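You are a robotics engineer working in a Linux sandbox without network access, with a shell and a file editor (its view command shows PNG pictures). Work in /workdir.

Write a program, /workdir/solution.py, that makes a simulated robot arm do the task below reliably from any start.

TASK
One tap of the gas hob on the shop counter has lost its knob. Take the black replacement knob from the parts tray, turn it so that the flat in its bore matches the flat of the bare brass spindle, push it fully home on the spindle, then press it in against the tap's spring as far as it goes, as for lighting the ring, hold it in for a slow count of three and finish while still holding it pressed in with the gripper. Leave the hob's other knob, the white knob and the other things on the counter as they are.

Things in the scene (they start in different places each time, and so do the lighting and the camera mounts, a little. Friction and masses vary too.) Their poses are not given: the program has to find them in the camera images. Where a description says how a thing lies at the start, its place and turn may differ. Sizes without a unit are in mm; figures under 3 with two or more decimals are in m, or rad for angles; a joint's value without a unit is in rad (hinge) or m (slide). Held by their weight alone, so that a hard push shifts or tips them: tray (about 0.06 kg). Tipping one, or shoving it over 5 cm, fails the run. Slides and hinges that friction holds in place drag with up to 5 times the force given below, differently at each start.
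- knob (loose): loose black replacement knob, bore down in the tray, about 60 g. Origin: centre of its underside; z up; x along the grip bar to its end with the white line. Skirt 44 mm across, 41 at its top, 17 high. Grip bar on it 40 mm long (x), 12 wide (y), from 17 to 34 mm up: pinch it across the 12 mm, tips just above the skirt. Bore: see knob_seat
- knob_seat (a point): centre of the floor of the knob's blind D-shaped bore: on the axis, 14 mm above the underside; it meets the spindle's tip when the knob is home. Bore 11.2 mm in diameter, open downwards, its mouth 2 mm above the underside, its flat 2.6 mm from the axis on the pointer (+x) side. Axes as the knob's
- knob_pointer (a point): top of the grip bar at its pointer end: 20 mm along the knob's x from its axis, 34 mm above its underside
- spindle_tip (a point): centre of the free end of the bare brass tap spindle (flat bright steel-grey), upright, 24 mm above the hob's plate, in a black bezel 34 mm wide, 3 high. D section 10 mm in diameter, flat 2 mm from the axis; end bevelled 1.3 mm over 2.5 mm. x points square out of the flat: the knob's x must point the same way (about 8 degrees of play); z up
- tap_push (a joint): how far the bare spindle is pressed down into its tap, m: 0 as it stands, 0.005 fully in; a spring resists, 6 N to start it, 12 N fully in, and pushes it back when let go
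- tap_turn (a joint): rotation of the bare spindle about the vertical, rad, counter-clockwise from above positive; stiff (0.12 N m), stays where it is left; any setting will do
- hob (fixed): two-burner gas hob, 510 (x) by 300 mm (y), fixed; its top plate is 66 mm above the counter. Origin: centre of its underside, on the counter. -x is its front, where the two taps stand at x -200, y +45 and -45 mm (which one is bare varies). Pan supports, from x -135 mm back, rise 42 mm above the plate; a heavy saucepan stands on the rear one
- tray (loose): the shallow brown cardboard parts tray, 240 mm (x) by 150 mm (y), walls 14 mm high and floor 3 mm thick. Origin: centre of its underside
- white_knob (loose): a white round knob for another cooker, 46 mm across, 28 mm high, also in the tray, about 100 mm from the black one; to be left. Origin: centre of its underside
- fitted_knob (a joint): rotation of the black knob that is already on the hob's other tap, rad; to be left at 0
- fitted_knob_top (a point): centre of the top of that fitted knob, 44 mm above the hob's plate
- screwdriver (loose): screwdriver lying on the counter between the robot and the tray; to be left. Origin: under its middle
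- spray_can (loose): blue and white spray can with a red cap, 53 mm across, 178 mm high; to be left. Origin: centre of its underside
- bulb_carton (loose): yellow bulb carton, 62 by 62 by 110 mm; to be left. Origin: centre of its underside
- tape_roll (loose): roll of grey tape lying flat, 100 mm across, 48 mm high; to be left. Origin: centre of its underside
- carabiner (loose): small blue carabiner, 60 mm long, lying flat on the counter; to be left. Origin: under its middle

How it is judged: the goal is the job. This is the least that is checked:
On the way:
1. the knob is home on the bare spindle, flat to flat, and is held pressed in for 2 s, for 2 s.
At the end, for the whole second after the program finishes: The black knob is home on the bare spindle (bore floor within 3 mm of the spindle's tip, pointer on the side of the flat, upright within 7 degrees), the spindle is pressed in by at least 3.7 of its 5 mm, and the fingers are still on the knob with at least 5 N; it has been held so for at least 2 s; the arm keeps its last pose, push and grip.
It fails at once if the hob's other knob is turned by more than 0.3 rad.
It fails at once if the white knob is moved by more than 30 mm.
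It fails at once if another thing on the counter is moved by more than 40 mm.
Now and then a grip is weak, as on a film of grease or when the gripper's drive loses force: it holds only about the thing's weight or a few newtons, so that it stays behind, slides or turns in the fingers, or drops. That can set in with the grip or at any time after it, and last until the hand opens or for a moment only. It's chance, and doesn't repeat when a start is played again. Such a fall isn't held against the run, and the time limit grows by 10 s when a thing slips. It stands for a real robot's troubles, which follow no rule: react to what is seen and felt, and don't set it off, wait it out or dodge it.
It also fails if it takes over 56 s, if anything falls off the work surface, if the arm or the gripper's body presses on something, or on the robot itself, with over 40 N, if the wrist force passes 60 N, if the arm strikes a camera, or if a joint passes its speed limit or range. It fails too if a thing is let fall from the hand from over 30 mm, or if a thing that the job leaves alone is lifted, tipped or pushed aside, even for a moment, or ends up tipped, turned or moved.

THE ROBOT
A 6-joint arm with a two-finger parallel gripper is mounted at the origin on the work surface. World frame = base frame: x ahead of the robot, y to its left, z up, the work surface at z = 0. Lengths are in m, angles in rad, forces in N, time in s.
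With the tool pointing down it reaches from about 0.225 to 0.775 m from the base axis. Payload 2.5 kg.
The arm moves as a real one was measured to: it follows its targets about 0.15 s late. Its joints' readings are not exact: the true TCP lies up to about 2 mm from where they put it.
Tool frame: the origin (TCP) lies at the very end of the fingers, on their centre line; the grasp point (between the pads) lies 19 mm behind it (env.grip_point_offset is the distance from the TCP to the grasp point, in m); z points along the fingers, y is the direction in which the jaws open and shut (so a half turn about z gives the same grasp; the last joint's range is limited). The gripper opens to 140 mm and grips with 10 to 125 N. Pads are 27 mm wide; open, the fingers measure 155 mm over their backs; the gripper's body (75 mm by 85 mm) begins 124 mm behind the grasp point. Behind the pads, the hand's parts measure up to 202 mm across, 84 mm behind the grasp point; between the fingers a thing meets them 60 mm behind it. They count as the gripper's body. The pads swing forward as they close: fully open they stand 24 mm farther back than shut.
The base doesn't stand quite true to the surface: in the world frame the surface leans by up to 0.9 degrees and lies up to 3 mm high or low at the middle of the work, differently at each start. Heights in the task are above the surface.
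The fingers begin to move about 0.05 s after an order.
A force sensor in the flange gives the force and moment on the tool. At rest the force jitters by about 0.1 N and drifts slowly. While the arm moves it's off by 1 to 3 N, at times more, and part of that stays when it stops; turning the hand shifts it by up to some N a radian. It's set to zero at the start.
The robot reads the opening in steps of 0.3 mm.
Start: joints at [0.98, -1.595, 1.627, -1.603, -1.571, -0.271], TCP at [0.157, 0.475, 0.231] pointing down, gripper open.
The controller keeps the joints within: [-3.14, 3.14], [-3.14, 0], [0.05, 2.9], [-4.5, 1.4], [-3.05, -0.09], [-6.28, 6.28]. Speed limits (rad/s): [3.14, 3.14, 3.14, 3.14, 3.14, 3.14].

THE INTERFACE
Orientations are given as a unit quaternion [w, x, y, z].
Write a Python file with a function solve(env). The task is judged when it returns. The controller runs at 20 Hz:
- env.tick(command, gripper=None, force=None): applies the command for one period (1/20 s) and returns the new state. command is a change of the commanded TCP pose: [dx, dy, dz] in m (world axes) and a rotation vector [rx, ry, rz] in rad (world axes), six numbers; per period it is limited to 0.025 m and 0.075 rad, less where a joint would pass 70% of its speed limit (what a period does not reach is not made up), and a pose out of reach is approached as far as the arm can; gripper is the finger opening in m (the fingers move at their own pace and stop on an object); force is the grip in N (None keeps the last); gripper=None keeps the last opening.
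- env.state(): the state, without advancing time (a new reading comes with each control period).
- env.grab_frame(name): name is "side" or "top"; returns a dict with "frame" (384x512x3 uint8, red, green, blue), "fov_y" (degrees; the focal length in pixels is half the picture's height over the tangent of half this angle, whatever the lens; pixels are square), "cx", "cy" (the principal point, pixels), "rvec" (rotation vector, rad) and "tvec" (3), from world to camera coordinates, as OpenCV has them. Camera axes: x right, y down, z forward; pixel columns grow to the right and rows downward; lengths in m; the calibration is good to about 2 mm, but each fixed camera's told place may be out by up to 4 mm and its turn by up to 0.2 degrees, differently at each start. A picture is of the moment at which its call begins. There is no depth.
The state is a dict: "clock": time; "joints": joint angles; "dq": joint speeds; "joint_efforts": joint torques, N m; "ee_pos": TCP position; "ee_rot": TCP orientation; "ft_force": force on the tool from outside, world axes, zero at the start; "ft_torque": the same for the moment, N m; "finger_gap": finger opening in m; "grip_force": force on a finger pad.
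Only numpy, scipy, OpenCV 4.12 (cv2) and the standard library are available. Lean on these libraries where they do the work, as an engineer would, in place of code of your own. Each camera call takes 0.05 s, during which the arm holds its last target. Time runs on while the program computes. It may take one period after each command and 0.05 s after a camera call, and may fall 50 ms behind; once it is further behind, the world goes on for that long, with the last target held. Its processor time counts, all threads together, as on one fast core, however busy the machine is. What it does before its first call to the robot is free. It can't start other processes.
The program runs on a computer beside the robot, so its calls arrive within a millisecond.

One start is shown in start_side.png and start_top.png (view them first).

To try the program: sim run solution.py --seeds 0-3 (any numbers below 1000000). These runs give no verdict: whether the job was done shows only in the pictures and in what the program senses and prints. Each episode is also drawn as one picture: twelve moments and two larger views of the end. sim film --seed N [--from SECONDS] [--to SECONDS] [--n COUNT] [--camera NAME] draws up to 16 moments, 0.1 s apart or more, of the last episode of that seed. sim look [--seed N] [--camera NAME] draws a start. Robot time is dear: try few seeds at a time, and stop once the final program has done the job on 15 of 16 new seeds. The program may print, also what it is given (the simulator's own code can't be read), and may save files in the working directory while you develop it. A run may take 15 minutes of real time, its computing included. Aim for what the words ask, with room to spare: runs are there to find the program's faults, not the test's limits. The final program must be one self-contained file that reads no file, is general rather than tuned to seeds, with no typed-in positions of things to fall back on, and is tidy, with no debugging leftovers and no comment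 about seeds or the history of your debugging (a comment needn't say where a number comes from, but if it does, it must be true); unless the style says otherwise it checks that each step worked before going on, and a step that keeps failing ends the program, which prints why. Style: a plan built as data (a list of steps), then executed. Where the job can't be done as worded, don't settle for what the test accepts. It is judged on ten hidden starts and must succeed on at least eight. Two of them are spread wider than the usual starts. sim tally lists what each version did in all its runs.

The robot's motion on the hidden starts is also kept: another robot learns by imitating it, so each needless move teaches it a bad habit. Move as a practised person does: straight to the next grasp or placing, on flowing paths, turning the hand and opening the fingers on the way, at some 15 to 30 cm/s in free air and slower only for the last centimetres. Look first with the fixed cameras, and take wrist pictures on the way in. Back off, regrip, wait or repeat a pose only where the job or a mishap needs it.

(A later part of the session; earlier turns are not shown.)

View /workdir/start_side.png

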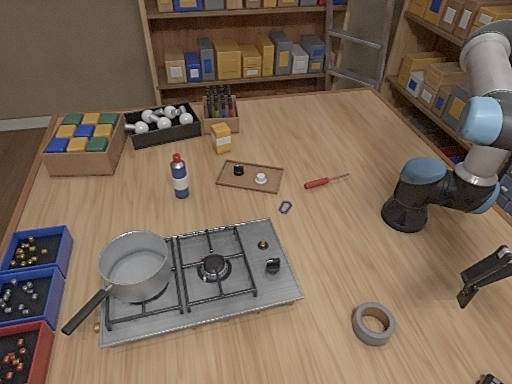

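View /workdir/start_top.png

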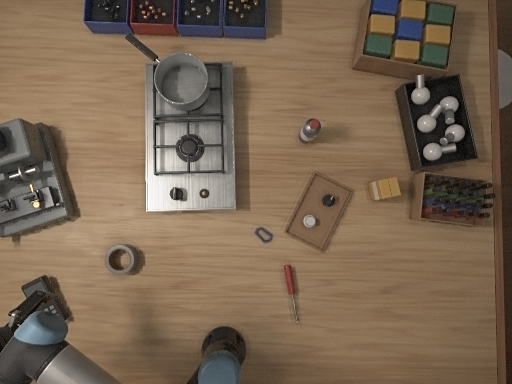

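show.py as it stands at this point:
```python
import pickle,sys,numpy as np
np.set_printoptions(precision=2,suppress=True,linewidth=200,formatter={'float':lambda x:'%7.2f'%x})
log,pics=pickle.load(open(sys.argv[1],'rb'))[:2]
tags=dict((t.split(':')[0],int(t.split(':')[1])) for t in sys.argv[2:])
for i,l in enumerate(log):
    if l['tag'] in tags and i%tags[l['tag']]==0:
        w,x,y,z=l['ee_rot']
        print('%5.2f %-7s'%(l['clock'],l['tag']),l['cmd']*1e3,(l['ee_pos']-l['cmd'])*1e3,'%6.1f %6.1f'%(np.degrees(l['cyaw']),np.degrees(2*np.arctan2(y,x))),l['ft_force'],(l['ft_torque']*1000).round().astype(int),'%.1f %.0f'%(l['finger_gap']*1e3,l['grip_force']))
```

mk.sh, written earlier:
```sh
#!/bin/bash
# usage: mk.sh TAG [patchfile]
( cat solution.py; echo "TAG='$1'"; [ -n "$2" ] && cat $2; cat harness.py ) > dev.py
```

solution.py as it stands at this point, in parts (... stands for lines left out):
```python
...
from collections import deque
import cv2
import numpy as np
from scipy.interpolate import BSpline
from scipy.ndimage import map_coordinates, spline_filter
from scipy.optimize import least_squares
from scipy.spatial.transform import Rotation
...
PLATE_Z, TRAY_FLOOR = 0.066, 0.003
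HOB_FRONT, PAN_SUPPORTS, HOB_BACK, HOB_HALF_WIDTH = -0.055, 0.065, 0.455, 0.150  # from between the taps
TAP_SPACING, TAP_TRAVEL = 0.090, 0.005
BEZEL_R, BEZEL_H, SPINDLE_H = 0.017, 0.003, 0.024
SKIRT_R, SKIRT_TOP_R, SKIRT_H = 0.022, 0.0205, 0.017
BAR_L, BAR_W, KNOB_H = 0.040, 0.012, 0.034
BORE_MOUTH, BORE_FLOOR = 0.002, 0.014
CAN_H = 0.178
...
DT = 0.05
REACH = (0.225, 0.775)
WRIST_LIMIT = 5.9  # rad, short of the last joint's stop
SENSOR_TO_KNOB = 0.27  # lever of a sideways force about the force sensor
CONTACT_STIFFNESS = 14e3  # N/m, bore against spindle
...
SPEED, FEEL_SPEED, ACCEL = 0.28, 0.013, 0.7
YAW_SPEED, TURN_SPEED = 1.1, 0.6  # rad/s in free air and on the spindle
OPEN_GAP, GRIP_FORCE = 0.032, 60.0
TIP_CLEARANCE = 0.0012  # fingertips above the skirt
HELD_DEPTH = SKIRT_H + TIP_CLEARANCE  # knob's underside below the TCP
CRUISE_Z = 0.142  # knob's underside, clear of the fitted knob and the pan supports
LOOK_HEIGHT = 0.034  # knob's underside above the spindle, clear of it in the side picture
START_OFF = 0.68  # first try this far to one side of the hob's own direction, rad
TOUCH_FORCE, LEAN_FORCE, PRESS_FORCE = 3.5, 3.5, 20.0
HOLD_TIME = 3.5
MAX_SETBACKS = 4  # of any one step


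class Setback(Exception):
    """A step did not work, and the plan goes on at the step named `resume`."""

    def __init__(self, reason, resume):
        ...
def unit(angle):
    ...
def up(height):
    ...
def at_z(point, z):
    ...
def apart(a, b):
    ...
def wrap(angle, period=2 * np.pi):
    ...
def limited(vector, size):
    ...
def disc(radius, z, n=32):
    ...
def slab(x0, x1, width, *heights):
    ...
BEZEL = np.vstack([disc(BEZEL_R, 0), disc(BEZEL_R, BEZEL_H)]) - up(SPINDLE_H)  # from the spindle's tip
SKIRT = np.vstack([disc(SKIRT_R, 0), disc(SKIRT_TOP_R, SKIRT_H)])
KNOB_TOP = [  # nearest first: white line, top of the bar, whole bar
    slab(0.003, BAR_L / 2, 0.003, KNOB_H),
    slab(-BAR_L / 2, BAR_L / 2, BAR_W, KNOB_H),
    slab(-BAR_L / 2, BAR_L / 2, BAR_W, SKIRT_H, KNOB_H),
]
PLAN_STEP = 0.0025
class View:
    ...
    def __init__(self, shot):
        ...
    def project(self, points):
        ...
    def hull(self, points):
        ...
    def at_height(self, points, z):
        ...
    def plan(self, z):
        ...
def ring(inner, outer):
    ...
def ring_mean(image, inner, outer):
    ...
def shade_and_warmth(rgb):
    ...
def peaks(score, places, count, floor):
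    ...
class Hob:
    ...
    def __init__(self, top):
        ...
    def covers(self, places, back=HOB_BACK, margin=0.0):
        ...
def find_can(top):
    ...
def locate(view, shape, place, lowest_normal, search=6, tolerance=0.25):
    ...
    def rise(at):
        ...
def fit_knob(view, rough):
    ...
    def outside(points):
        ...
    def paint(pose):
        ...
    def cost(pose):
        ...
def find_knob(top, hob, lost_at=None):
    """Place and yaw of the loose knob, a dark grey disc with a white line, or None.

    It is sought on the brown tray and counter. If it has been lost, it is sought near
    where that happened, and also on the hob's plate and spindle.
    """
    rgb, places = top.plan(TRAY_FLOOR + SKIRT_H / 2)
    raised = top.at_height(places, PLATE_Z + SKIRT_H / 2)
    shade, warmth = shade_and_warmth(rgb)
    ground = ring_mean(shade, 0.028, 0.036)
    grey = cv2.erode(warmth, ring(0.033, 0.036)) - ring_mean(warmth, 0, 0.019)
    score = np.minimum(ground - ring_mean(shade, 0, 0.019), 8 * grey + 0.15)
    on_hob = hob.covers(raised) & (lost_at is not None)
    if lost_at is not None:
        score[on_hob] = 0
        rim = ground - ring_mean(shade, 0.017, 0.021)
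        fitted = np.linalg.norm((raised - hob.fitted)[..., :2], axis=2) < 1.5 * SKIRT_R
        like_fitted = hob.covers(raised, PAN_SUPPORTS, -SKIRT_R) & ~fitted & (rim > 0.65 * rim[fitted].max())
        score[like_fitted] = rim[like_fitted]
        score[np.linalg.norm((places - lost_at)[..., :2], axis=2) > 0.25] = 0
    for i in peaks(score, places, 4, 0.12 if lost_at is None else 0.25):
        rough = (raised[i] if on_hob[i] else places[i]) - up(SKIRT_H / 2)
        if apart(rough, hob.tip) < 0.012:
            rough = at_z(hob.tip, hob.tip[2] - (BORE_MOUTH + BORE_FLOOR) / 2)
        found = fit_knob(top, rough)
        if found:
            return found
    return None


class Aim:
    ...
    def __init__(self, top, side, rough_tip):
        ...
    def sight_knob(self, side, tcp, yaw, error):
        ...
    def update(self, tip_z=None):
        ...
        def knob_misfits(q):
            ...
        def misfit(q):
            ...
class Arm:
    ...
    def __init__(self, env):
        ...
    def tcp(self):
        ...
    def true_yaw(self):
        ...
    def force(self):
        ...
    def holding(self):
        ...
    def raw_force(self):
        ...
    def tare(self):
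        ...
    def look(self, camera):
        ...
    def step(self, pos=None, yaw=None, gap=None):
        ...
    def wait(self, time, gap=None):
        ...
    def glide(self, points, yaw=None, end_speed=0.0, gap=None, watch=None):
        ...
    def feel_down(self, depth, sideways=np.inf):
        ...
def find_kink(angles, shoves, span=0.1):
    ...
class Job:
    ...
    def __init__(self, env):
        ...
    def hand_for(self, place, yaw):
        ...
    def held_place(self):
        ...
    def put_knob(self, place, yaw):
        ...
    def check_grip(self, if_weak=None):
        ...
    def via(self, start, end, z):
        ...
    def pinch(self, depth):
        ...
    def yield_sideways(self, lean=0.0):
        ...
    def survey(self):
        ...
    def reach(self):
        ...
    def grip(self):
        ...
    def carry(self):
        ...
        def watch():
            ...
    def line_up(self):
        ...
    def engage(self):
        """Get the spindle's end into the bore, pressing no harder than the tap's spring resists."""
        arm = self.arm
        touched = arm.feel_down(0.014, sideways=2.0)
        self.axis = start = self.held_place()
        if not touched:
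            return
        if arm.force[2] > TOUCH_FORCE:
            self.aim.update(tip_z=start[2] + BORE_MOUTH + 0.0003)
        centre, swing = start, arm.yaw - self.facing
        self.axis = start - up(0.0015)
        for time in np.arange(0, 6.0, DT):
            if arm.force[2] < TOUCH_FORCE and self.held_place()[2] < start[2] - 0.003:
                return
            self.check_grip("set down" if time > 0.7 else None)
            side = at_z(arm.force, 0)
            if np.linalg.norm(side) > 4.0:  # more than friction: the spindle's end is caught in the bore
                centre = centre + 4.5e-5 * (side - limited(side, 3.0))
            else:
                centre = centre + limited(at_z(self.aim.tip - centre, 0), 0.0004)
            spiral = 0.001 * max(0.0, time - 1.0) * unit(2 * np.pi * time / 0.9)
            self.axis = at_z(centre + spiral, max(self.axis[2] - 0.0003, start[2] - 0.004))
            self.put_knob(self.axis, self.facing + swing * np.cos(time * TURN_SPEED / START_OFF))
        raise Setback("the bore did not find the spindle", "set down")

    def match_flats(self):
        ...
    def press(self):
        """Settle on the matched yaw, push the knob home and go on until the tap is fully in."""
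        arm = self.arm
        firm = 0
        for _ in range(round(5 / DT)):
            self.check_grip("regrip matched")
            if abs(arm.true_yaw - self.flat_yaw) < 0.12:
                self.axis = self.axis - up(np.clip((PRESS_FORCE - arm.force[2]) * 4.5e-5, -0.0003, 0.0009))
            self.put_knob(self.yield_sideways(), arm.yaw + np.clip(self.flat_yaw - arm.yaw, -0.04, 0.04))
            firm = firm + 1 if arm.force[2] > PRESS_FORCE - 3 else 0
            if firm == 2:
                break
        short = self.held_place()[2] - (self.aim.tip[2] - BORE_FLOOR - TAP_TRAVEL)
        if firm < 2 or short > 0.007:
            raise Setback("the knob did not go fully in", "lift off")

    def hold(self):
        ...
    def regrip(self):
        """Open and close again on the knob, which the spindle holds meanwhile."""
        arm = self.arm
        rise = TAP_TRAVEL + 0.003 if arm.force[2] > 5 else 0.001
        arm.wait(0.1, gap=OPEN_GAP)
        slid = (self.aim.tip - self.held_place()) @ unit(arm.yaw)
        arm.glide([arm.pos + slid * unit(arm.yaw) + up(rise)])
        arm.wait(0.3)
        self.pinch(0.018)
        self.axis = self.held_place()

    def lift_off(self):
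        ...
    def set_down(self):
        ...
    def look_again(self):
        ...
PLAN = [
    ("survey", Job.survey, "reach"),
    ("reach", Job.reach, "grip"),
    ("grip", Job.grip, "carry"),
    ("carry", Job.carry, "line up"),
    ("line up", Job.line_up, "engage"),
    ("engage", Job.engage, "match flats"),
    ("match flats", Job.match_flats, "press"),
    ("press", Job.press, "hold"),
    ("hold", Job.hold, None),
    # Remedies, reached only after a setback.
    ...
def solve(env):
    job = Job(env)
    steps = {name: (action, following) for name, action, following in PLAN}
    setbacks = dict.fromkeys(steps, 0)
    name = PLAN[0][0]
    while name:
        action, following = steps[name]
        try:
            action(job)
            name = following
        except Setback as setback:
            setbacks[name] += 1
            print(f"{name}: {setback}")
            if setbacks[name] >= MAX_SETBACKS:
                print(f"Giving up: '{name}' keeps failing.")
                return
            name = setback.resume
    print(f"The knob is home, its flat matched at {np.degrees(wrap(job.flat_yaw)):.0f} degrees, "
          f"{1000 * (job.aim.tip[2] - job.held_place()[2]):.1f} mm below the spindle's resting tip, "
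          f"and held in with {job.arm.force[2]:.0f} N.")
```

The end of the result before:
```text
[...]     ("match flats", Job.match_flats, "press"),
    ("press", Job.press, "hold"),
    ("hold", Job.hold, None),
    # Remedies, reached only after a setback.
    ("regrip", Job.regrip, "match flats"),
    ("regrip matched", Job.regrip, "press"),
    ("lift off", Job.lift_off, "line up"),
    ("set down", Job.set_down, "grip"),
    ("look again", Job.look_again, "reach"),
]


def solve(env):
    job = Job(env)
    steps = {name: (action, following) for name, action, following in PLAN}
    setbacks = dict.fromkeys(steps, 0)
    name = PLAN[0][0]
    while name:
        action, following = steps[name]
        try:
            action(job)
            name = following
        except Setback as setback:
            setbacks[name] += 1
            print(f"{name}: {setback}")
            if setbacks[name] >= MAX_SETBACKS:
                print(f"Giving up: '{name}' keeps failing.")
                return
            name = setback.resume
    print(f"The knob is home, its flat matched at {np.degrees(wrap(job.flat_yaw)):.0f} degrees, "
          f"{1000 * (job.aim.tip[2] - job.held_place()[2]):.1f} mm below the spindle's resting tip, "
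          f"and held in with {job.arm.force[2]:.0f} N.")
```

```bash
cd /workdir; python3 - <<'E'
s=open('solution.py').read()
def rep(a,b):
    global s
    assert s.count(a)==1,a
    s=s.replace(a,b)
rep('''    on_hob = hob.covers(raised) & (lost_at is not None)
    if lost_at is not None:
        score[on_hob] = 0
''','''    on_hob = hob.covers(raised)
    score[on_hob] = 0
    if lost_at is not None:
''')
i=s.index('    print(f"The knob is home')
s=s[:i]+'''    depth = job.aim.tip[2] - job.held_place()[2]
    print(f"Done: flats matched at {np.degrees(wrap(job.flat_yaw)):.0f} degrees, the knob's underside "
          f"{1000 * depth:.1f} mm below the spindle's resting tip, held in with {job.arm.force[2]:.0f} N.")
'''
open('solution.py','w').write(s)
E
python3 t10.py | grep -c can; sim run solution.py --seeds 200-207 --film | grep -v printed
```

```text
32
seed 200: ran (24.73 s, 0.13 s of it while the program computed)
  peaks (forces smoothed over 0.04 s; joint_speed as a share of its limit): {'wrist_N': 25.92, 'joint_speed': 0.45}
    carry: the grip has gone weak
    line up: the grip has gone weak
    Done: flats matched at 13 degrees, the knob's underside 18.4 mm below the spindle's resting tip, held in with 24 N.
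seed 201: ran (16.65 s, 0.15 s of it while the program computed)
  peaks (forces smoothed over 0.04 s; joint_speed as a share of its limit): {'wrist_N': 23.48, 'joint_speed': 0.45}
    Done: flats matched at -25 degrees, the knob's underside 19.5 mm below the spindle's resting tip, held in with 24 N.
seed 202: ran (16.54 s, 0.14 s of it while the program computed)
  peaks (forces smoothed over 0.04 s; joint_speed as a share of its limit): {'wrist_N': 23.07, 'joint_speed': 0.34}
    Done: flats matched at -30 degrees, the knob's underside 20.5 mm below the spindle's resting tip, held in with 24 N.
seed 203: ran (18.72 s, 0.17 s of it while the program computed)
  peaks (forces smoothed over 0.04 s; joint_speed as a share of its limit): {'wrist_N': 26.5, 'joint_speed': 0.24}
    carry: the grip has gone weak
    Done: flats matched at -32 degrees, the knob's underside 22.0 mm below the spindle's resting tip, held in with 24 N.
seed 204: ran (16.42 s, 0.12 s of it while the program computed)
  peaks (forces smoothed over 0.04 s; joint_speed as a share of its limit): {'wrist_N': 22.99, 'joint_speed': 0.47}
    Done: flats matched at -17 degrees, the knob's underside 17.2 mm below the spindle's resting tip, held in with 24 N.
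seed 205: ran (17.42 s, 0.12 s of it while the program computed)
  peaks (forces smoothed over 0.04 s; joint_speed as a share of its limit): {'wrist_N': 23.38, 'joint_speed': 0.25}
    Done: flats matched at 11 degrees, the knob's underside 20.1 mm below the spindle's resting tip, held in with 24 N.
seed 206: ran (18.82 s, 0.12 s of it while the program computed)
  peaks (forces smoothed over 0.04 s; joint_speed as a share of its limit): {'wrist_N': 23.98, 'joint_speed': 0.24}
    Done: flats matched at -30 degrees, the knob's underside 19.6 mm below the spindle's resting tip, held in with 24 N.
seed 207: ran (19.29 s, 0.14 s of it while the program computed)
  peaks (forces smoothed over 0.04 s; joint_speed as a share of its limit): {'wrist_N': 25.81, 'joint_speed': 0.34}
    Done: flats matched at 23 degrees, the knob's underside 19.1 mm below the spindle's resting tip, held in with 24 N.
seed 200 drawn, picture: /workdir/pics/film_103_200.png
seed 201 drawn, picture: /workdir/pics/film_103_201.png
seed 202 drawn, picture: /workdir/pics/film_103_202.png
seed 203 drawn, picture: /workdir/pics/film_103_203.png
seed 204 drawn, picture: /workdir/pics/film_103_204.png
seed 205 drawn, picture: /workdir/pics/film_103_205.png
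seed 206 drawn, picture: /workdir/pics/film_103_206.png
seed 207 drawn, picture: /workdir/pics/film_103_207.png
8 run
```

```bash
cd /workdir; sim run solution.py --seeds 208-215 --film | grep -v 'printed\|drawn'; sim tally | tail -4; python3 -c "
import cv2,glob,numpy as np
F=sorted(glob.glob('pics/film_*_2[01][0-9].png'),key=lambda f:f[-7:]); I=[cv2.imread(f)[675:,600:][170:350,220:460] for f in F]
I=[cv2.resize(i,None,fx=1.6,fy=1.6,interpolation=cv2.INTER_CUBIC) for i in I]
cv2.imwrite('a.png',np.vstack([np.hstack(I[i:i+4]) for i in range(0,16,4)]))"
```

View /workdir/a.png

View /workdir/pics/film_103_200.png

```text
seed 208: ran (20.95 s, 0.15 s of it while the program computed)
  peaks (forces smoothed over 0.04 s; joint_speed as a share of its limit): {'wrist_N': 23.82, 'joint_speed': 0.25}
    carry: the grip has gone weak
    Done: flats matched at -14 degrees, the knob's underside 19.3 mm below the spindle's resting tip, held in with 24 N.
seed 209: ran (18.77 s, 0.12 s of it while the program computed)
  peaks (forces smoothed over 0.04 s; joint_speed as a share of its limit): {'wrist_N': 27.13, 'joint_speed': 0.27}
    match flats: the grip has gone weak
    Done: flats matched at -26 degrees, the knob's underside 19.7 mm below the spindle's resting tip, held in with 24 N.
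seed 210: ran (17.36 s, 0.16 s of it while the program computed)
  peaks (forces smoothed over 0.04 s; joint_speed as a share of its limit): {'wrist_N': 23.08, 'joint_speed': 0.48}
    Done: flats matched at 23 degrees, the knob's underside 19.2 mm below the spindle's resting tip, held in with 24 N.
seed 211: ran (26.93 s, 0.08 s of it while the program computed)
  peaks (forces smoothed over 0.04 s; joint_speed as a share of its limit): {'wrist_N': 25.14, 'joint_speed': 0.28}
    press: the knob did not go fully in
    lift off: the hand met something on its way
    Done: flats matched at 23 degrees, the knob's underside 18.8 mm below the spindle's resting tip, held in with 24 N.
seed 212: ran (17.84 s, 0.09 s of it while the program computed)
  peaks (forces smoothed over 0.04 s; joint_speed as a share of its limit): {'wrist_N': 24.34, 'joint_speed': 0.46}
    Done: flats matched at 11 degrees, the knob's underside 18.6 mm below the spindle's resting tip, held in with 24 N.
seed 213: ran (20.46 s, 0.11 s of it while the program computed)
  peaks (forces smoothed over 0.04 s; joint_speed as a share of its limit): {'wrist_N': 25.48, 'joint_speed': 0.27}
    carry: the grip has gone weak
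    carry: the grip has gone weak
    Done: flats matched at -22 degrees, the knob's underside 19.3 mm below the spindle's resting tip, held in with 24 N.
seed 214: ran (18.42 s, 0.12 s of it while the program computed)
  peaks (forces smoothed over 0.04 s; joint_speed as a share of its limit): {'wrist_N': 24.33, 'joint_speed': 0.42}
    Done: flats matched at 1 degrees, the knob's underside 19.3 mm below the spindle's resting tip, held in with 24 N.
seed 215: ran (17.26 s, 0.11 s of it while the program computed)
  peaks (forces smoothed over 0.04 s; joint_speed as a share of its limit): {'wrist_N': 24.53, 'joint_speed': 0.41}
    Done: flats matched at 15 degrees, the knob's underside 19.7 mm below the spindle's resting tip, held in with 24 N.
8 run
version 29, dev.py: 1 runs, on seeds 30; peak wrist force 28 N, highest fall 3 mm, largest shift of a thing to be left alone 0 mm
version 30, dev.py: 2 runs, on seeds 10-11; peak wrist force 26 N, highest fall 0 mm, largest shift of a thing to be left alone 0 mm
version 31, dev.py: 2 runs, on seeds 10-11; peak wrist force 24 N, highest fall 1 mm, largest shift of a thing to be left alone 0 mm
version 32, solution.py as it stands: 16 runs, on seeds 200-215; peak wrist force 27 N, highest fall 2 mm, largest shift of a thing to be left alone 0 mm
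```

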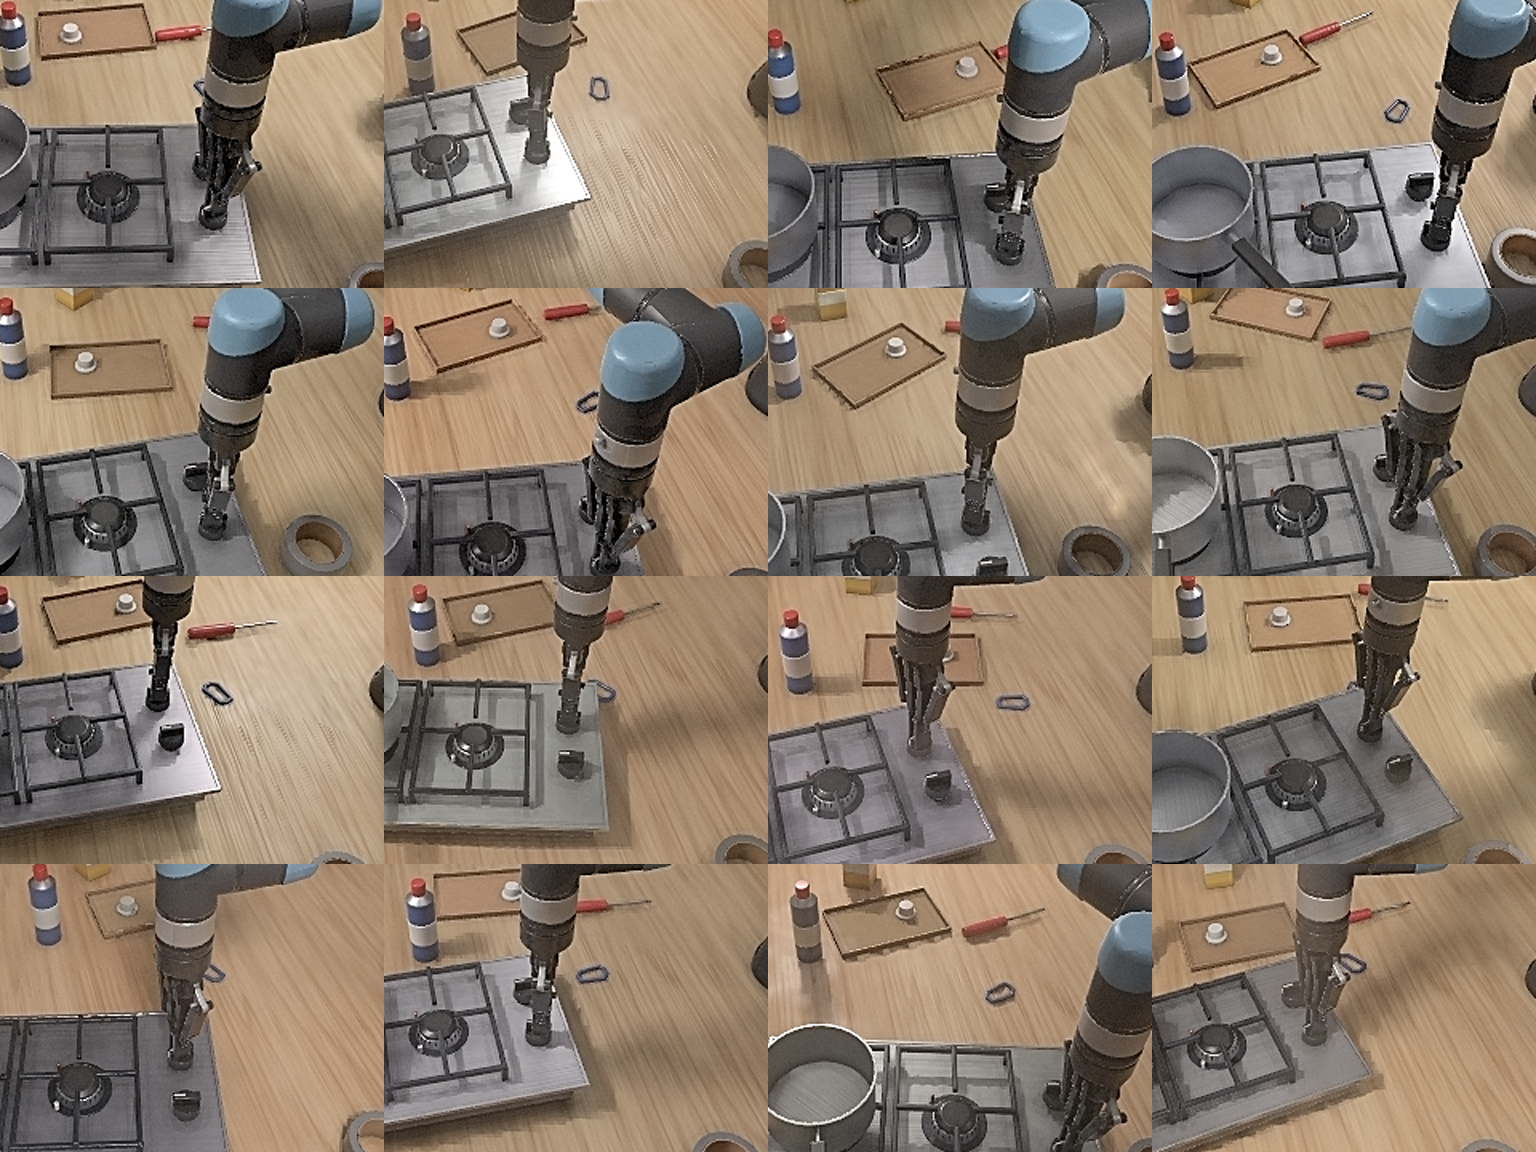

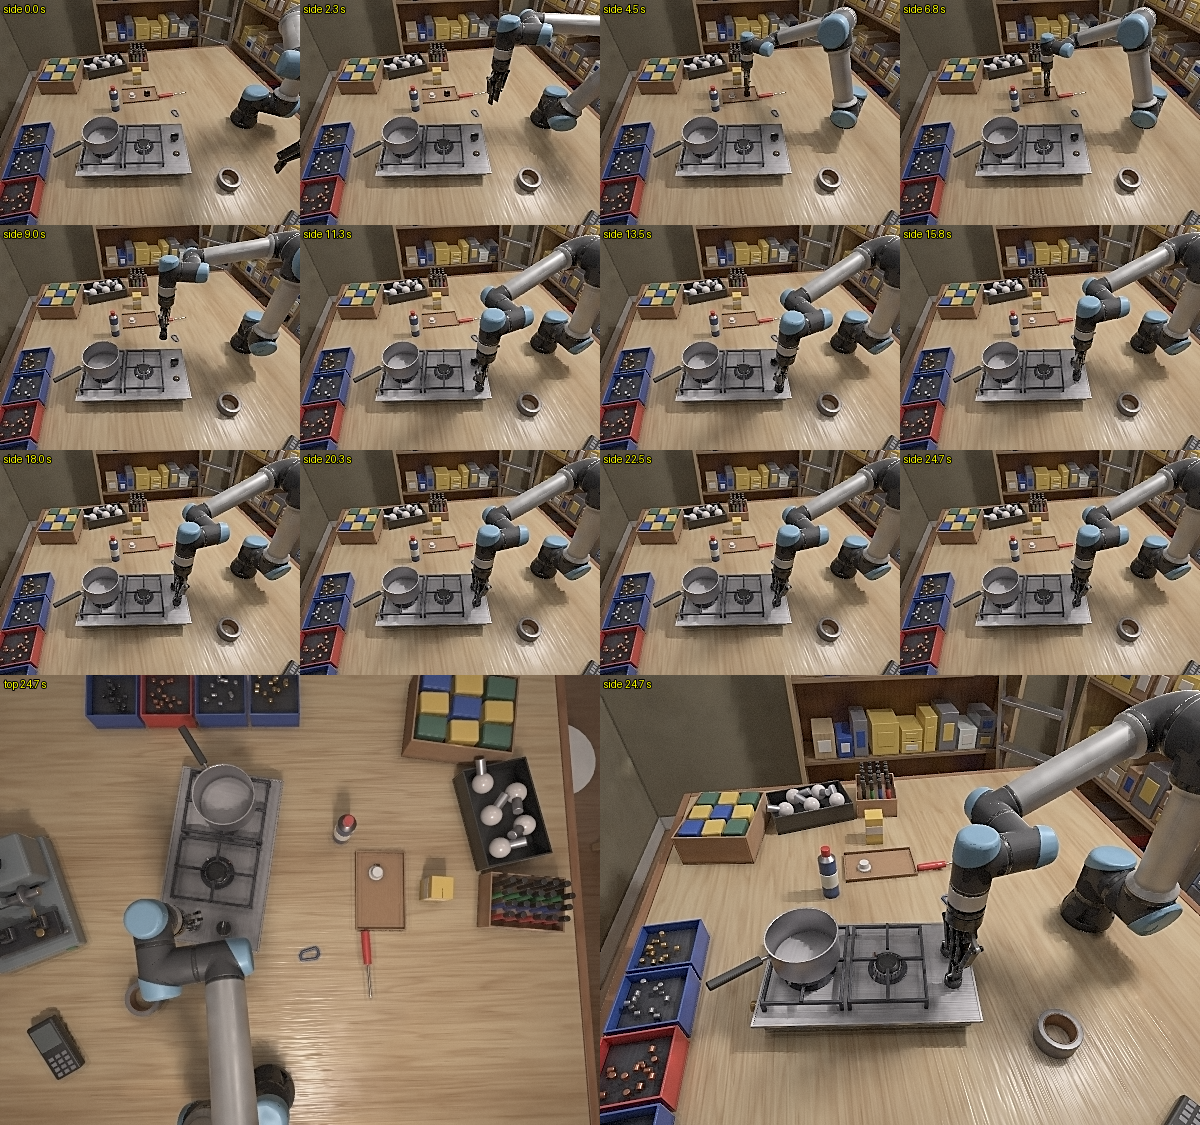

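```bash
cd /workdir; ./mk.sh z; sim run dev.py --seeds 211 | grep -v drawn; python3 show.py runs/r_z_* engage:2 match_flats:5 press:3 lift_off:1| cut -c1-170 | head -60; python3 -c "
import pickle,glob
for k,v in pickle.load(open(glob.glob('runs/r_z_*')[0],'rb'))[2].items(): print(k,v['tip'].round(4),v['held'].round(4))"
```

```text
seed 211: ran (16.81 s, 0.11 s of it while the program computed)
  peaks (forces smoothed over 0.04 s; joint_speed as a share of its limit): {'wrist_N': 26.68, 'joint_speed': 0.28}
  printed:
    Done: flats matched at 23 degrees, the knob's underside 18.5 mm below the spindle's resting tip, held in with 23 N.
    r_z_30593.pkl survey@0.0 reach@0.2 grip@4.0 carry@5.5 line up@7.5 engage@8.3 match flats@9.5 press@10.9 hold@12.0
    knob0 18 hob 15 flat-hob 8 | held-aim(pre) [-0.1 -0.8  0.6] post [-0.1 -0.8  0.6] off 4.2 mm 0.50 F [-4.   0.9 23.4]
1 run
 8.36 engage  [ 436.88   77.37  108.97] [  -0.09    0.05    2.26]   54.1   54.1 [   0.15    0.07   -0.06] [ -5  -3 -17] 8.8 60
 8.46 engage  [ 436.88   77.37  107.67] [  -0.07    0.02    1.85]   54.1   54.1 [   0.49   -0.04   -0.23] [-9 10 -4] 8.8 60
 8.56 engage  [ 436.88   77.37  106.37] [  -0.05    0.01    1.75]   54.1   54.1 [  -0.09   -0.20    0.15] [ 8 -4  4] 8.8 60
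 8.66 engage  [ 436.88   77.37  105.07] [  -0.05    0.00    1.73]   54.1   54.1 [  -0.02   -0.36    0.20] [-1 -7 -4] 8.8 60
 8.76 engage  [ 436.88   77.37  103.77] [  -0.04    0.00    1.73]   54.1   54.1 [  -0.02   -0.37   -0.09] [ -2 -10  -7] 8.8 60
 8.86 engage  [ 436.88   77.37  102.47] [  -0.01    0.03    1.74]   54.1   54.1 [   0.65    0.08    0.48] [ 168 -132   -5] 8.8 60
 8.96 engage  [ 436.88   77.37  101.17] [   0.14    0.01    1.84]   54.1   54.1 [   1.37   -0.08    0.74] [  58 -437  -17] 8.8 60
 9.06 engage  [ 436.88   77.37   99.87] [   0.24   -0.01    1.90]   54.1   54.1 [   1.83    0.11    0.92] [  12 -545  -24] 8.8 60
 9.16 engage  [ 436.88   77.37   99.67] [   0.29   -0.03    1.02]   54.1   54.1 [   1.56   -0.22    1.41] [  -2 -582  -26] 8.8 60
 9.26 engage  [ 436.86   77.38   99.07] [   0.34   -0.05    1.02]   53.8   54.0 [   1.51   -0.54    1.81] [ -10 -544  -26] 8.8 60
 9.36 engage  [ 436.83   77.41   98.47] [   0.37   -0.06    1.04]   53.2   53.8 [   1.66   -0.08    1.59] [ -13 -529  -19] 8.8 60
 9.46 engage  [ 436.78   77.45   97.87] [   0.40   -0.08    1.06]   52.3   53.3 [   1.56   -0.62    2.54] [ -11 -520  -34] 8.8 60
 9.61 match_flats [ 436.71   77.06   97.77] [   0.40    0.28    0.43]   51.7   52.2 [   1.76   -0.38    2.42] [ 136 -569  -44] 8.8 60
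 9.86 match_flats [ 436.37   77.26   97.77] [   0.47    0.08    0.16]   44.0   48.3 [   2.24    1.05    0.31] [ 686 -699  -35] 8.8 60
10.11 match_flats [ 435.83   77.72   97.77] [   0.43   -0.03    0.03]   35.4   40.1 [   1.02    0.93   -0.31] [ 456 -380  -19] 8.8 60
10.36 match_flats [ 435.06   77.96   97.77] [   0.46   -0.06   -0.01]   26.8   31.5 [   0.20   -0.44   -0.49] [ 180 -207  -23] 8.8 60
10.61 match_flats [ 434.24   78.25   97.77] [   0.46   -0.13   -0.03]   18.2   22.9 [   0.48   -1.06   -0.31] [ 110 -161  -15] 8.8 60
10.86 match_flats [ 434.15   79.03   97.77] [   0.37   -0.24    0.15]    9.6   14.3 [   3.30    0.99   -0.65] [  708 -1236   -13] 8.8 60
11.01 press   [ 434.99   78.87   97.77] [  -0.24    0.20    0.15]   16.5   12.4 [   1.39   -0.12   -0.23] [ 308 -659  -21] 8.8 60
11.16 press   [ 435.16   78.37   97.77] [  -0.23    0.36   -0.03]   22.9   17.4 [   0.25   -1.26   -1.18] [  6  13 -25] 8.8 60
11.31 press   [ 435.13   78.34   95.11] [  -0.02    0.10    1.93]   22.9   21.8 [  -0.54   -1.11   -0.29] [ -6   9 -12] 8.8 60
11.46 press   [ 435.12   78.30   92.43] [  -0.03    0.04    2.34]   22.9   22.7 [   0.04   -1.33    0.12] [-13  10  -6] 8.8 60
11.61 press   [ 434.95   78.31   90.33] [   0.42   -0.02    2.27]   22.9   22.9 [  -1.71   -0.82    7.42] [ 99 418  -9] 8.8 60
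11.76 press   [ 434.72   78.35   88.79] [   0.62   -0.05    1.99]   22.9   22.9 [  -1.70   -0.94    9.08] [125 425 -21] 8.8 61
11.91 press   [ 434.54   78.39   87.52] [   0.75   -0.07    1.85]   22.9   22.9 [  -1.33   -1.12   11.05] [112 334 -16] 8.8 61
survey [0.4366 0.0804 0.0898] [0.1572 0.4747 0.213 ]
reach [0.4366 0.0804 0.0898] [ 0.4116 -0.2869  0.0136]
grip [0.4362 0.0816 0.0892] [ 0.412  -0.287   0.0013]
carry [0.4362 0.0816 0.0892] [0.436  0.0769 0.1283]
line_up [0.4393 0.0808 0.0891] [0.4392 0.081  0.0957]
engage [0.4393 0.0808 0.0891] [0.4397 0.0807 0.0804]
match_flats [0.4393 0.0808 0.0891] [0.4386 0.0798 0.0797]
press [0.4393 0.0808 0.0891] [0.4393 0.0799 0.0706]
hold [0.4393 0.0808 0.0891] [0.4393 0.08   0.0705]
```

```bash
cd /workdir; cp solution.py v4.py; python3 - <<'E'
s=open('solution.py').read()
def rep(a,b):
    global s
    assert s.count(a)==1,a
    s=s.replace(a,b)
rep('''        if arm.force[2] > TOUCH_FORCE:
            self.aim.update(tip_z=start[2] + BORE_MOUTH + 0.0003)
''','''        arm.step(arm.pos - up(0.0003))
        low = start[2] - 0.004
        if arm.force[2] > SPRING_FORCE:  # resting on the spindle's end, which tells its height
            self.aim.update(tip_z=start[2] + BORE_MOUTH + 0.0003)
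        else:  # only rubbing on the way in: stay well short of the bore's floor
            low = max(low, min(start[2] - 0.0015, self.aim.tip[2] - BORE_MOUTH - 0.007))
''')
rep("self.held_place()[2] < start[2] - 0.003:","self.held_place()[2] < low + 0.001:")
rep("max(self.axis[2] - 0.0003, start[2] - 0.004))","max(self.axis[2] - 0.0003, low))")
rep("        self.axis = start - up(0.0015)\n","        self.axis = at_z(start, max(start[2] - 0.002, low))\n")
rep("HOLD_TIME = 3.5\n","SPRING_FORCE = 5.0  # more than rubbing gives, less than it takes to move the tap\nHOLD_TIME = 3.5\n")
rep("if arm.force[2] > 5 else 0.001","if arm.force[2] > SPRING_FORCE else 0.001")
rep("short = self.held_place()[2] - (self.aim.tip[2] - BORE_FLOOR - TAP_TRAVEL)","short = self.held_place()[2] - (max(self.aim.tip[2], self.hob.tip[2]) - BORE_FLOOR - TAP_TRAVEL)")
open('solution.py','w').write(s)
E
sim run solution.py --seeds 300-307 --film | grep -v 'printed\|drawn'
```

```text
seed 300: ran (18.04 s, 0.14 s of it while the program computed)
  peaks (forces smoothed over 0.04 s; joint_speed as a share of its limit): {'wrist_N': 24.91, 'joint_speed': 0.29}
    Done: flats matched at -29 degrees, the knob's underside 20.0 mm below the spindle's resting tip, held in with 23 N.
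seed 301: ran (17.94 s, 0.14 s of it while the program computed)
  peaks (forces smoothed over 0.04 s; joint_speed as a share of its limit): {'wrist_N': 25.81, 'joint_speed': 0.25}
    Done: flats matched at 21 degrees, the knob's underside 19.2 mm below the spindle's resting tip, held in with 24 N.
seed 302: ran (17.37 s, 0.17 s of it while the program computed)
  peaks (forces smoothed over 0.04 s; joint_speed as a share of its limit): {'wrist_N': 23.56, 'joint_speed': 0.3}
    Done: flats matched at -21 degrees, the knob's underside 19.0 mm below the spindle's resting tip, held in with 24 N.
seed 303: ran (17.75 s, 0.15 s of it while the program computed)
  peaks (forces smoothed over 0.04 s; joint_speed as a share of its limit): {'wrist_N': 26.29, 'joint_speed': 0.28}
    Done: flats matched at -4 degrees, the knob's underside 19.6 mm below the spindle's resting tip, held in with 24 N.
seed 304: ran (17.47 s, 0.12 s of it while the program computed)
  peaks (forces smoothed over 0.04 s; joint_speed as a share of its limit): {'wrist_N': 27.7, 'joint_speed': 0.35}
    Done: flats matched at 2 degrees, the knob's underside 20.2 mm below the spindle's resting tip, held in with 23 N.
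seed 305: ran (18.39 s, 0.09 s of it while the program computed)
  peaks (forces smoothed over 0.04 s; joint_speed as a share of its limit): {'wrist_N': 25.04, 'joint_speed': 0.26}
    carry: the grip has gone weak
    Done: flats matched at 18 degrees, the knob's underside 20.1 mm below the spindle's resting tip, held in with 24 N.
seed 306: ran (17.03 s, 0.13 s of it while the program computed)
  peaks (forces smoothed over 0.04 s; joint_speed as a share of its limit): {'wrist_N': 25.33, 'joint_speed': 0.42}
    Done: flats matched at -21 degrees, the knob's underside 16.6 mm below the spindle's resting tip, held in with 24 N.
seed 307: ran (15.77 s, 0.12 s of it while the program computed)
  peaks (forces smoothed over 0.04 s; joint_speed as a share of its limit): {'wrist_N': 24.62, 'joint_speed': 0.43}
    Done: flats matched at -13 degrees, the knob's underside 21.3 mm below the spindle's resting tip, held in with 24 N.
8 run
```

```bash
cd /workdir; sim run solution.py --seeds 308-315 --film | grep -v 'printed\|drawn'; sim tally | tail -24 | cut -c1-170; python3 -c "
import cv2,glob,numpy as np
F=sorted(glob.glob('pics/film_*_3[01][0-9].png'),key=lambda f:f[-7:]); I=[cv2.imread(f)[675:,600:][180:360,220:460] for f in F]
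I=[cv2.resize(i,None,fx=1.6,fy=1.6,interpolation=cv2.INTER_CUBIC) for i in I]
cv2.imwrite('a.png',np.vstack([np.hstack(I[i:i+4]) for i in range(0,16,4)]))"
```

View /workdir/a.png

```text
seed 308: ran (17.22 s, 0.07 s of it while the program computed)
  peaks (forces smoothed over 0.04 s; joint_speed as a share of its limit): {'wrist_N': 27.38, 'joint_speed': 0.28}
    Done: flats matched at -4 degrees, the knob's underside 22.0 mm below the spindle's resting tip, held in with 23 N.
seed 309: ran (16.66 s, 0.06 s of it while the program computed)
  peaks (forces smoothed over 0.04 s; joint_speed as a share of its limit): {'wrist_N': 26.88, 'joint_speed': 0.27}
    Done: flats matched at 8 degrees, the knob's underside 17.8 mm below the spindle's resting tip, held in with 24 N.
seed 310: ran (17.48 s, 0.08 s of it while the program computed)
  peaks (forces smoothed over 0.04 s; joint_speed as a share of its limit): {'wrist_N': 23.32, 'joint_speed': 0.27}
    Done: flats matched at -6 degrees, the knob's underside 19.6 mm below the spindle's resting tip, held in with 24 N.
seed 311: ran (16.84 s, 0.09 s of it while the program computed)
  peaks (forces smoothed over 0.04 s; joint_speed as a share of its limit): {'wrist_N': 25.13, 'joint_speed': 0.26}
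    Done: flats matched at 5 degrees, the knob's underside 15.1 mm below the spindle's resting tip, held in with 24 N.
seed 312: ran (17.81 s, 0.11 s of it while the program computed)
  peaks (forces smoothed over 0.04 s; joint_speed as a share of its limit): {'wrist_N': 26.94, 'joint_speed': 0.23}
    Done: flats matched at -25 degrees, the knob's underside 17.8 mm below the spindle's resting tip, held in with 24 N.
seed 313: ran (16.75 s, 0.1 s of it while the program computed)
  peaks (forces smoothed over 0.04 s; joint_speed as a share of its limit): {'wrist_N': 26.8, 'joint_speed': 0.28}
    Done: flats matched at 22 degrees, the knob's underside 20.1 mm below the spindle's resting tip, held in with 24 N.
seed 314: ran (20.37 s, 0.12 s of it while the program computed)
  peaks (forces smoothed over 0.04 s; joint_speed as a share of its limit): {'wrist_N': 22.94, 'joint_speed': 0.24}
    carry: the grip has gone weak
    Done: flats matched at 19 degrees, the knob's underside 19.2 mm below the spindle's resting tip, held in with 24 N.
seed 315: ran (18.08 s, 0.13 s of it while the program computed)
  peaks (forces smoothed over 0.04 s; joint_speed as a share of its limit): {'wrist_N': 26.74, 'joint_speed': 0.28}
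    Done: flats matched at -9 degrees, the knob's underside 17.8 mm below the spindle's resting tip, held in with 24 N.
8 run
versions 1-22: 84 runs
version 23, dev.py: 1 runs, on seeds 24; peak wrist force 62 N, highest fall 20 mm, largest shift of a thing to be left alone 0 mm
version 24, dev.py: 1 runs, on seeds 25; peak wrist force 14 N, highest fall 60 mm, largest shift of a thing to be left alone 0 mm
version 25, dev.py: 1 runs, on seeds 27; peak wrist force 25 N, highest fall 0 mm, largest shift of a thing to be left alone 0 mm
version 26, dev.py: 1 runs, on seeds 29; peak wrist force 62 N, highest fall 0 mm, largest shift of a thing to be left alone 0 mm
version 27, dev.py: 1 runs, on seeds 24; peak wrist force 26 N, highest fall 19 mm, largest shift of a thing to be left alone 0 mm
version 28, dev.py: 1 runs, on seeds 29; peak wrist force 26 N, highest fall 0 mm, largest shift of a thing to be left alone 0 mm
version 29, dev.py: 1 runs, on seeds 30; peak wrist force 28 N, highest fall 3 mm, largest shift of a thing to be left alone 0 mm
version 30, dev.py: 2 runs, on seeds 10-11; peak wrist force 26 N, highest fall 0 mm, largest shift of a thing to be left alone 0 mm
version 31, dev.py: 2 runs, on seeds 10-11; peak wrist force 24 N, highest fall 1 mm, largest shift of a thing to be left alone 0 mm
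version 32, solution.py: 16 runs, on seeds 200-215; peak wrist force 27 N, highest fall 2 mm, largest shift of a thing to be left alone 0 mm
version 33, dev.py: 1 runs, on seeds 211; peak wrist force 27 N, highest fall 0 mm, largest shift of a thing to be left alone 0 mm
version 34, solution.py as it stands: 16 runs, on seeds 300-315; peak wrist force 28 N, highest fall 1 mm, largest shift of a thing to be left alone 0 mm
```

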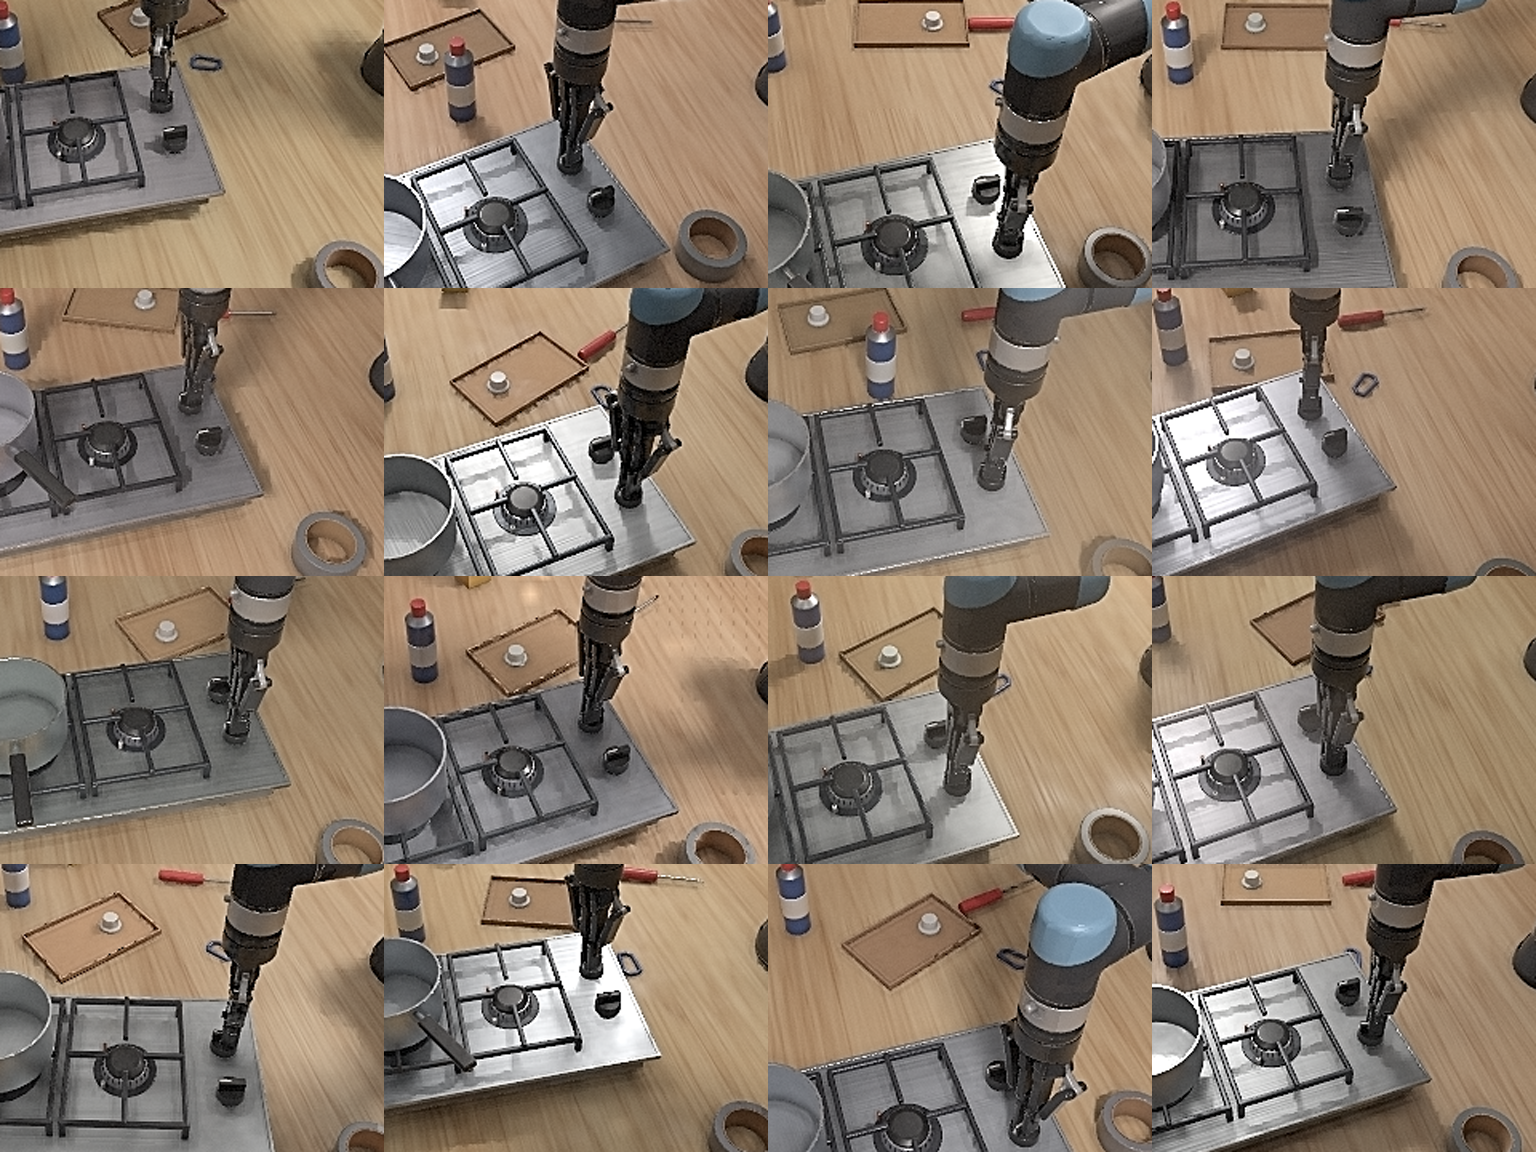

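```bash
cd /workdir; ./mk.sh y; sim run dev.py --seeds 311 | grep -v drawn; python3 show.py runs/r_y_* engage:2 press:2 hold:30 | cut -c1-150; grep -n "seed\|debug\|open(" solution.py; awk 'length>120' solution.py
```

```text
seed 311: ran (17.06 s, 0.11 s of it while the program computed)
  peaks (forces smoothed over 0.04 s; joint_speed as a share of its limit): {'wrist_N': 23.5, 'joint_speed': 0.26}
  printed:
    Done: flats matched at 5 degrees, the knob's underside 15.1 mm below the spindle's resting tip, held in with 24 N.
    r_y_53552.pkl survey@0.0 reach@0.2 grip@3.8 carry@5.0 line up@7.1 engage@7.8 match flats@9.7 press@11.1 hold@12.3
    knob0 28 hob 6 flat-hob -2 | held-aim(pre) [ 2.2 -2.9 -1.6] post [2.5 0.  3.9] off -0.7 mm 0.48 F [-3.4 -0.3 23.7]
1 run
 7.86 engage  [ 517.43  183.48  109.90] [  -0.12   -0.03    2.64]   45.3   45.3 [  -0.07   -0.52   -0.11] [-32  22  12] 8.8 60
 7.96 engage  [ 517.43  183.48  108.60] [  -0.09   -0.02    1.93]   45.3   45.3 [   0.52   -0.44    0.31] [-45  31  10] 8.8 60
 8.06 engage  [ 517.43  183.48  107.30] [  -0.06   -0.00    1.76]   45.3   45.3 [  -0.00   -0.38   -0.20] [-31  26  13] 8.8 60
 8.16 engage  [ 517.43  183.48  106.00] [  -0.05   -0.01    1.72]   45.3   45.3 [  -0.61   -0.46   -0.20] [-35  26   2] 8.8 60
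 8.26 engage  [ 517.43  183.48  104.70] [  -0.06   -0.01    1.70]   45.3   45.3 [  -0.53   -0.45   -0.43] [-26  13 -13] 8.8 60
 8.36 engage  [ 517.43  183.48  103.40] [  -0.05   -0.01    1.70]   45.3   45.3 [  -0.52   -0.06   -0.02] [-29  11 -10] 8.8 60
 8.46 engage  [ 517.43  183.48  102.10] [  -0.05   -0.01    1.71]   45.3   45.3 [   0.15   -0.29   -0.10] [-43  19   5] 8.8 60
 8.56 engage  [ 517.43  183.48  100.80] [  -0.02    0.02    1.72]   45.3   45.3 [   0.23   -0.17    0.47] [ 40 -65  18] 8.8 60
 8.66 engage  [ 517.43  183.48   99.50] [   0.04   -0.04    1.82]   45.3   45.3 [   0.14   -0.90    1.20] [-158   38    5] 8.8 60
 8.76 engage  [ 517.43  183.48   98.20] [   0.08   -0.07    1.89]   45.3   45.3 [  -0.79   -0.40    2.79] [-258  240  -47] 8.8 60
 8.86 engage  [ 517.43  183.48   97.25] [   0.12   -0.09    1.65]   45.3   45.3 [  -1.39   -1.07    4.71] [-355  428  -26] 8.8 60
 8.96 engage  [ 516.46  181.66   96.90] [   1.02    1.47    1.14]   45.3   45.3 [   0.53    0.84    5.16] [368 -96 -17] 8.8 60
 9.06 engage  [ 516.43  181.34   96.30] [   0.88    1.36    1.41]   44.9   45.2 [   2.97    5.16    5.33] [1926 -941  -33] 8.8 60
 9.16 engage  [ 516.67  181.80   95.70] [   0.64    0.73    1.57]   44.3   45.0 [   3.59    6.41    5.57] [ 2352 -1169   -33] 8.8 60
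 9.26 engage  [ 516.95  182.30   95.50] [   0.45    0.33    1.20]   43.4   44.5 [   2.96    5.16    5.45] [ 1854 -1042   -45] 8.8 60
 9.36 engage  [ 517.15  182.61   95.50] [   0.37    0.14    0.81]   42.3   43.7 [   1.82    3.43    6.23] [1157 -650  -37] 8.8 60
 9.46 engage  [ 517.07  182.29   95.50] [   0.54    0.52    0.63]   40.8   42.6 [   1.62    1.45    5.85] [ 600 -417   -6] 8.8 60
 9.56 engage  [ 516.83  181.52   95.50] [   0.83    1.08    0.59]   39.1   41.3 [   1.77    2.38    5.37] [ 826 -675  -37] 8.8 60
 9.66 engage  [ 516.79  181.22   95.50] [   0.81    1.07    0.60]   37.1   39.6 [   4.14    4.59    2.55] [ 1654 -1490   -20] 8.8 60
11.16 press   [ 518.57  179.21   95.50] [  -0.16   -0.04    0.21]   -3.9   -6.2 [   3.27   -2.36   -0.72] [ -617 -1234    46] 8.8 60
11.26 press   [ 518.73  179.15   95.50] [  -0.15   -0.01    0.10]    0.7   -4.4 [   1.08   -0.87   -0.18] [-118 -321   34] 8.8 60
11.36 press   [ 518.67  179.26   95.50] [  -0.09   -0.08   -0.06]    4.8   -0.7 [   0.02    0.20   -0.01] [-13  18  24] 8.8 60
11.46 press   [ 518.66  179.25   93.71] [  -0.02   -0.02    1.53]    4.8    2.8 [  -0.07   -0.48    0.03] [-11  -5  24] 8.8 60
11.56 press   [ 518.66  179.24   91.94] [  -0.02    0.01    2.15]    4.8    4.2 [  -0.45   -0.91   -0.06] [-20  26  29] 8.8 60
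11.66 press   [ 518.66  179.23   90.15] [  -0.01   -0.00    2.33]    4.8    4.6 [  -0.75   -0.23    4.58] [-18 293  38] 8.8 60
11.76 press   [ 518.46  179.21   88.86] [   0.38    0.04    2.34]    4.8    4.8 [  -1.90   -0.99    7.16] [-82 550  38] 8.8 60
11.86 press   [ 518.25  179.18   87.76] [   0.56    0.07    2.16]    4.8    4.8 [  -1.65   -0.60    8.08] [-93 538  37] 8.8 60
11.96 press   [ 518.11  179.15   86.77] [   0.67    0.08    2.09]    4.8    4.8 [  -0.85   -0.94    9.56] [-80 408  44] 8.8 61
12.06 press   [ 518.01  179.13   85.87] [   0.74    0.07    2.08]    4.8    4.8 [  -1.02   -1.01   10.67] [-62 343  41] 8.8 61
12.16 press   [ 517.91  179.11   85.07] [   0.85    0.08    2.09]    4.8    4.8 [  -2.07   -1.32   16.34] [-91 740  46] 8.8 61
12.26 press   [ 517.40  179.05   84.97] [   1.46    0.16    1.97]    4.8    4.8 [  -4.08   -1.73   23.32] [-199 1523   67] 8.8 62
12.36 hold    [ 517.40  179.05   84.97] [   1.38    0.15    1.92]    4.8    4.8 [  -3.10   -1.28   23.75] [-136 1176   49] 8.8 62
13.86 hold    [ 517.40  179.05   84.98] [   1.32    0.14    1.91]    4.8    4.8 [  -2.53   -0.84   23.68] [-97 963  43] 8.8 62
15.36 hold    [ 517.40  179.05   84.98] [   1.33    0.13    1.91]    4.8    4.8 [  -2.52   -1.10   23.51] [-90 959  47] 8.8 62
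```

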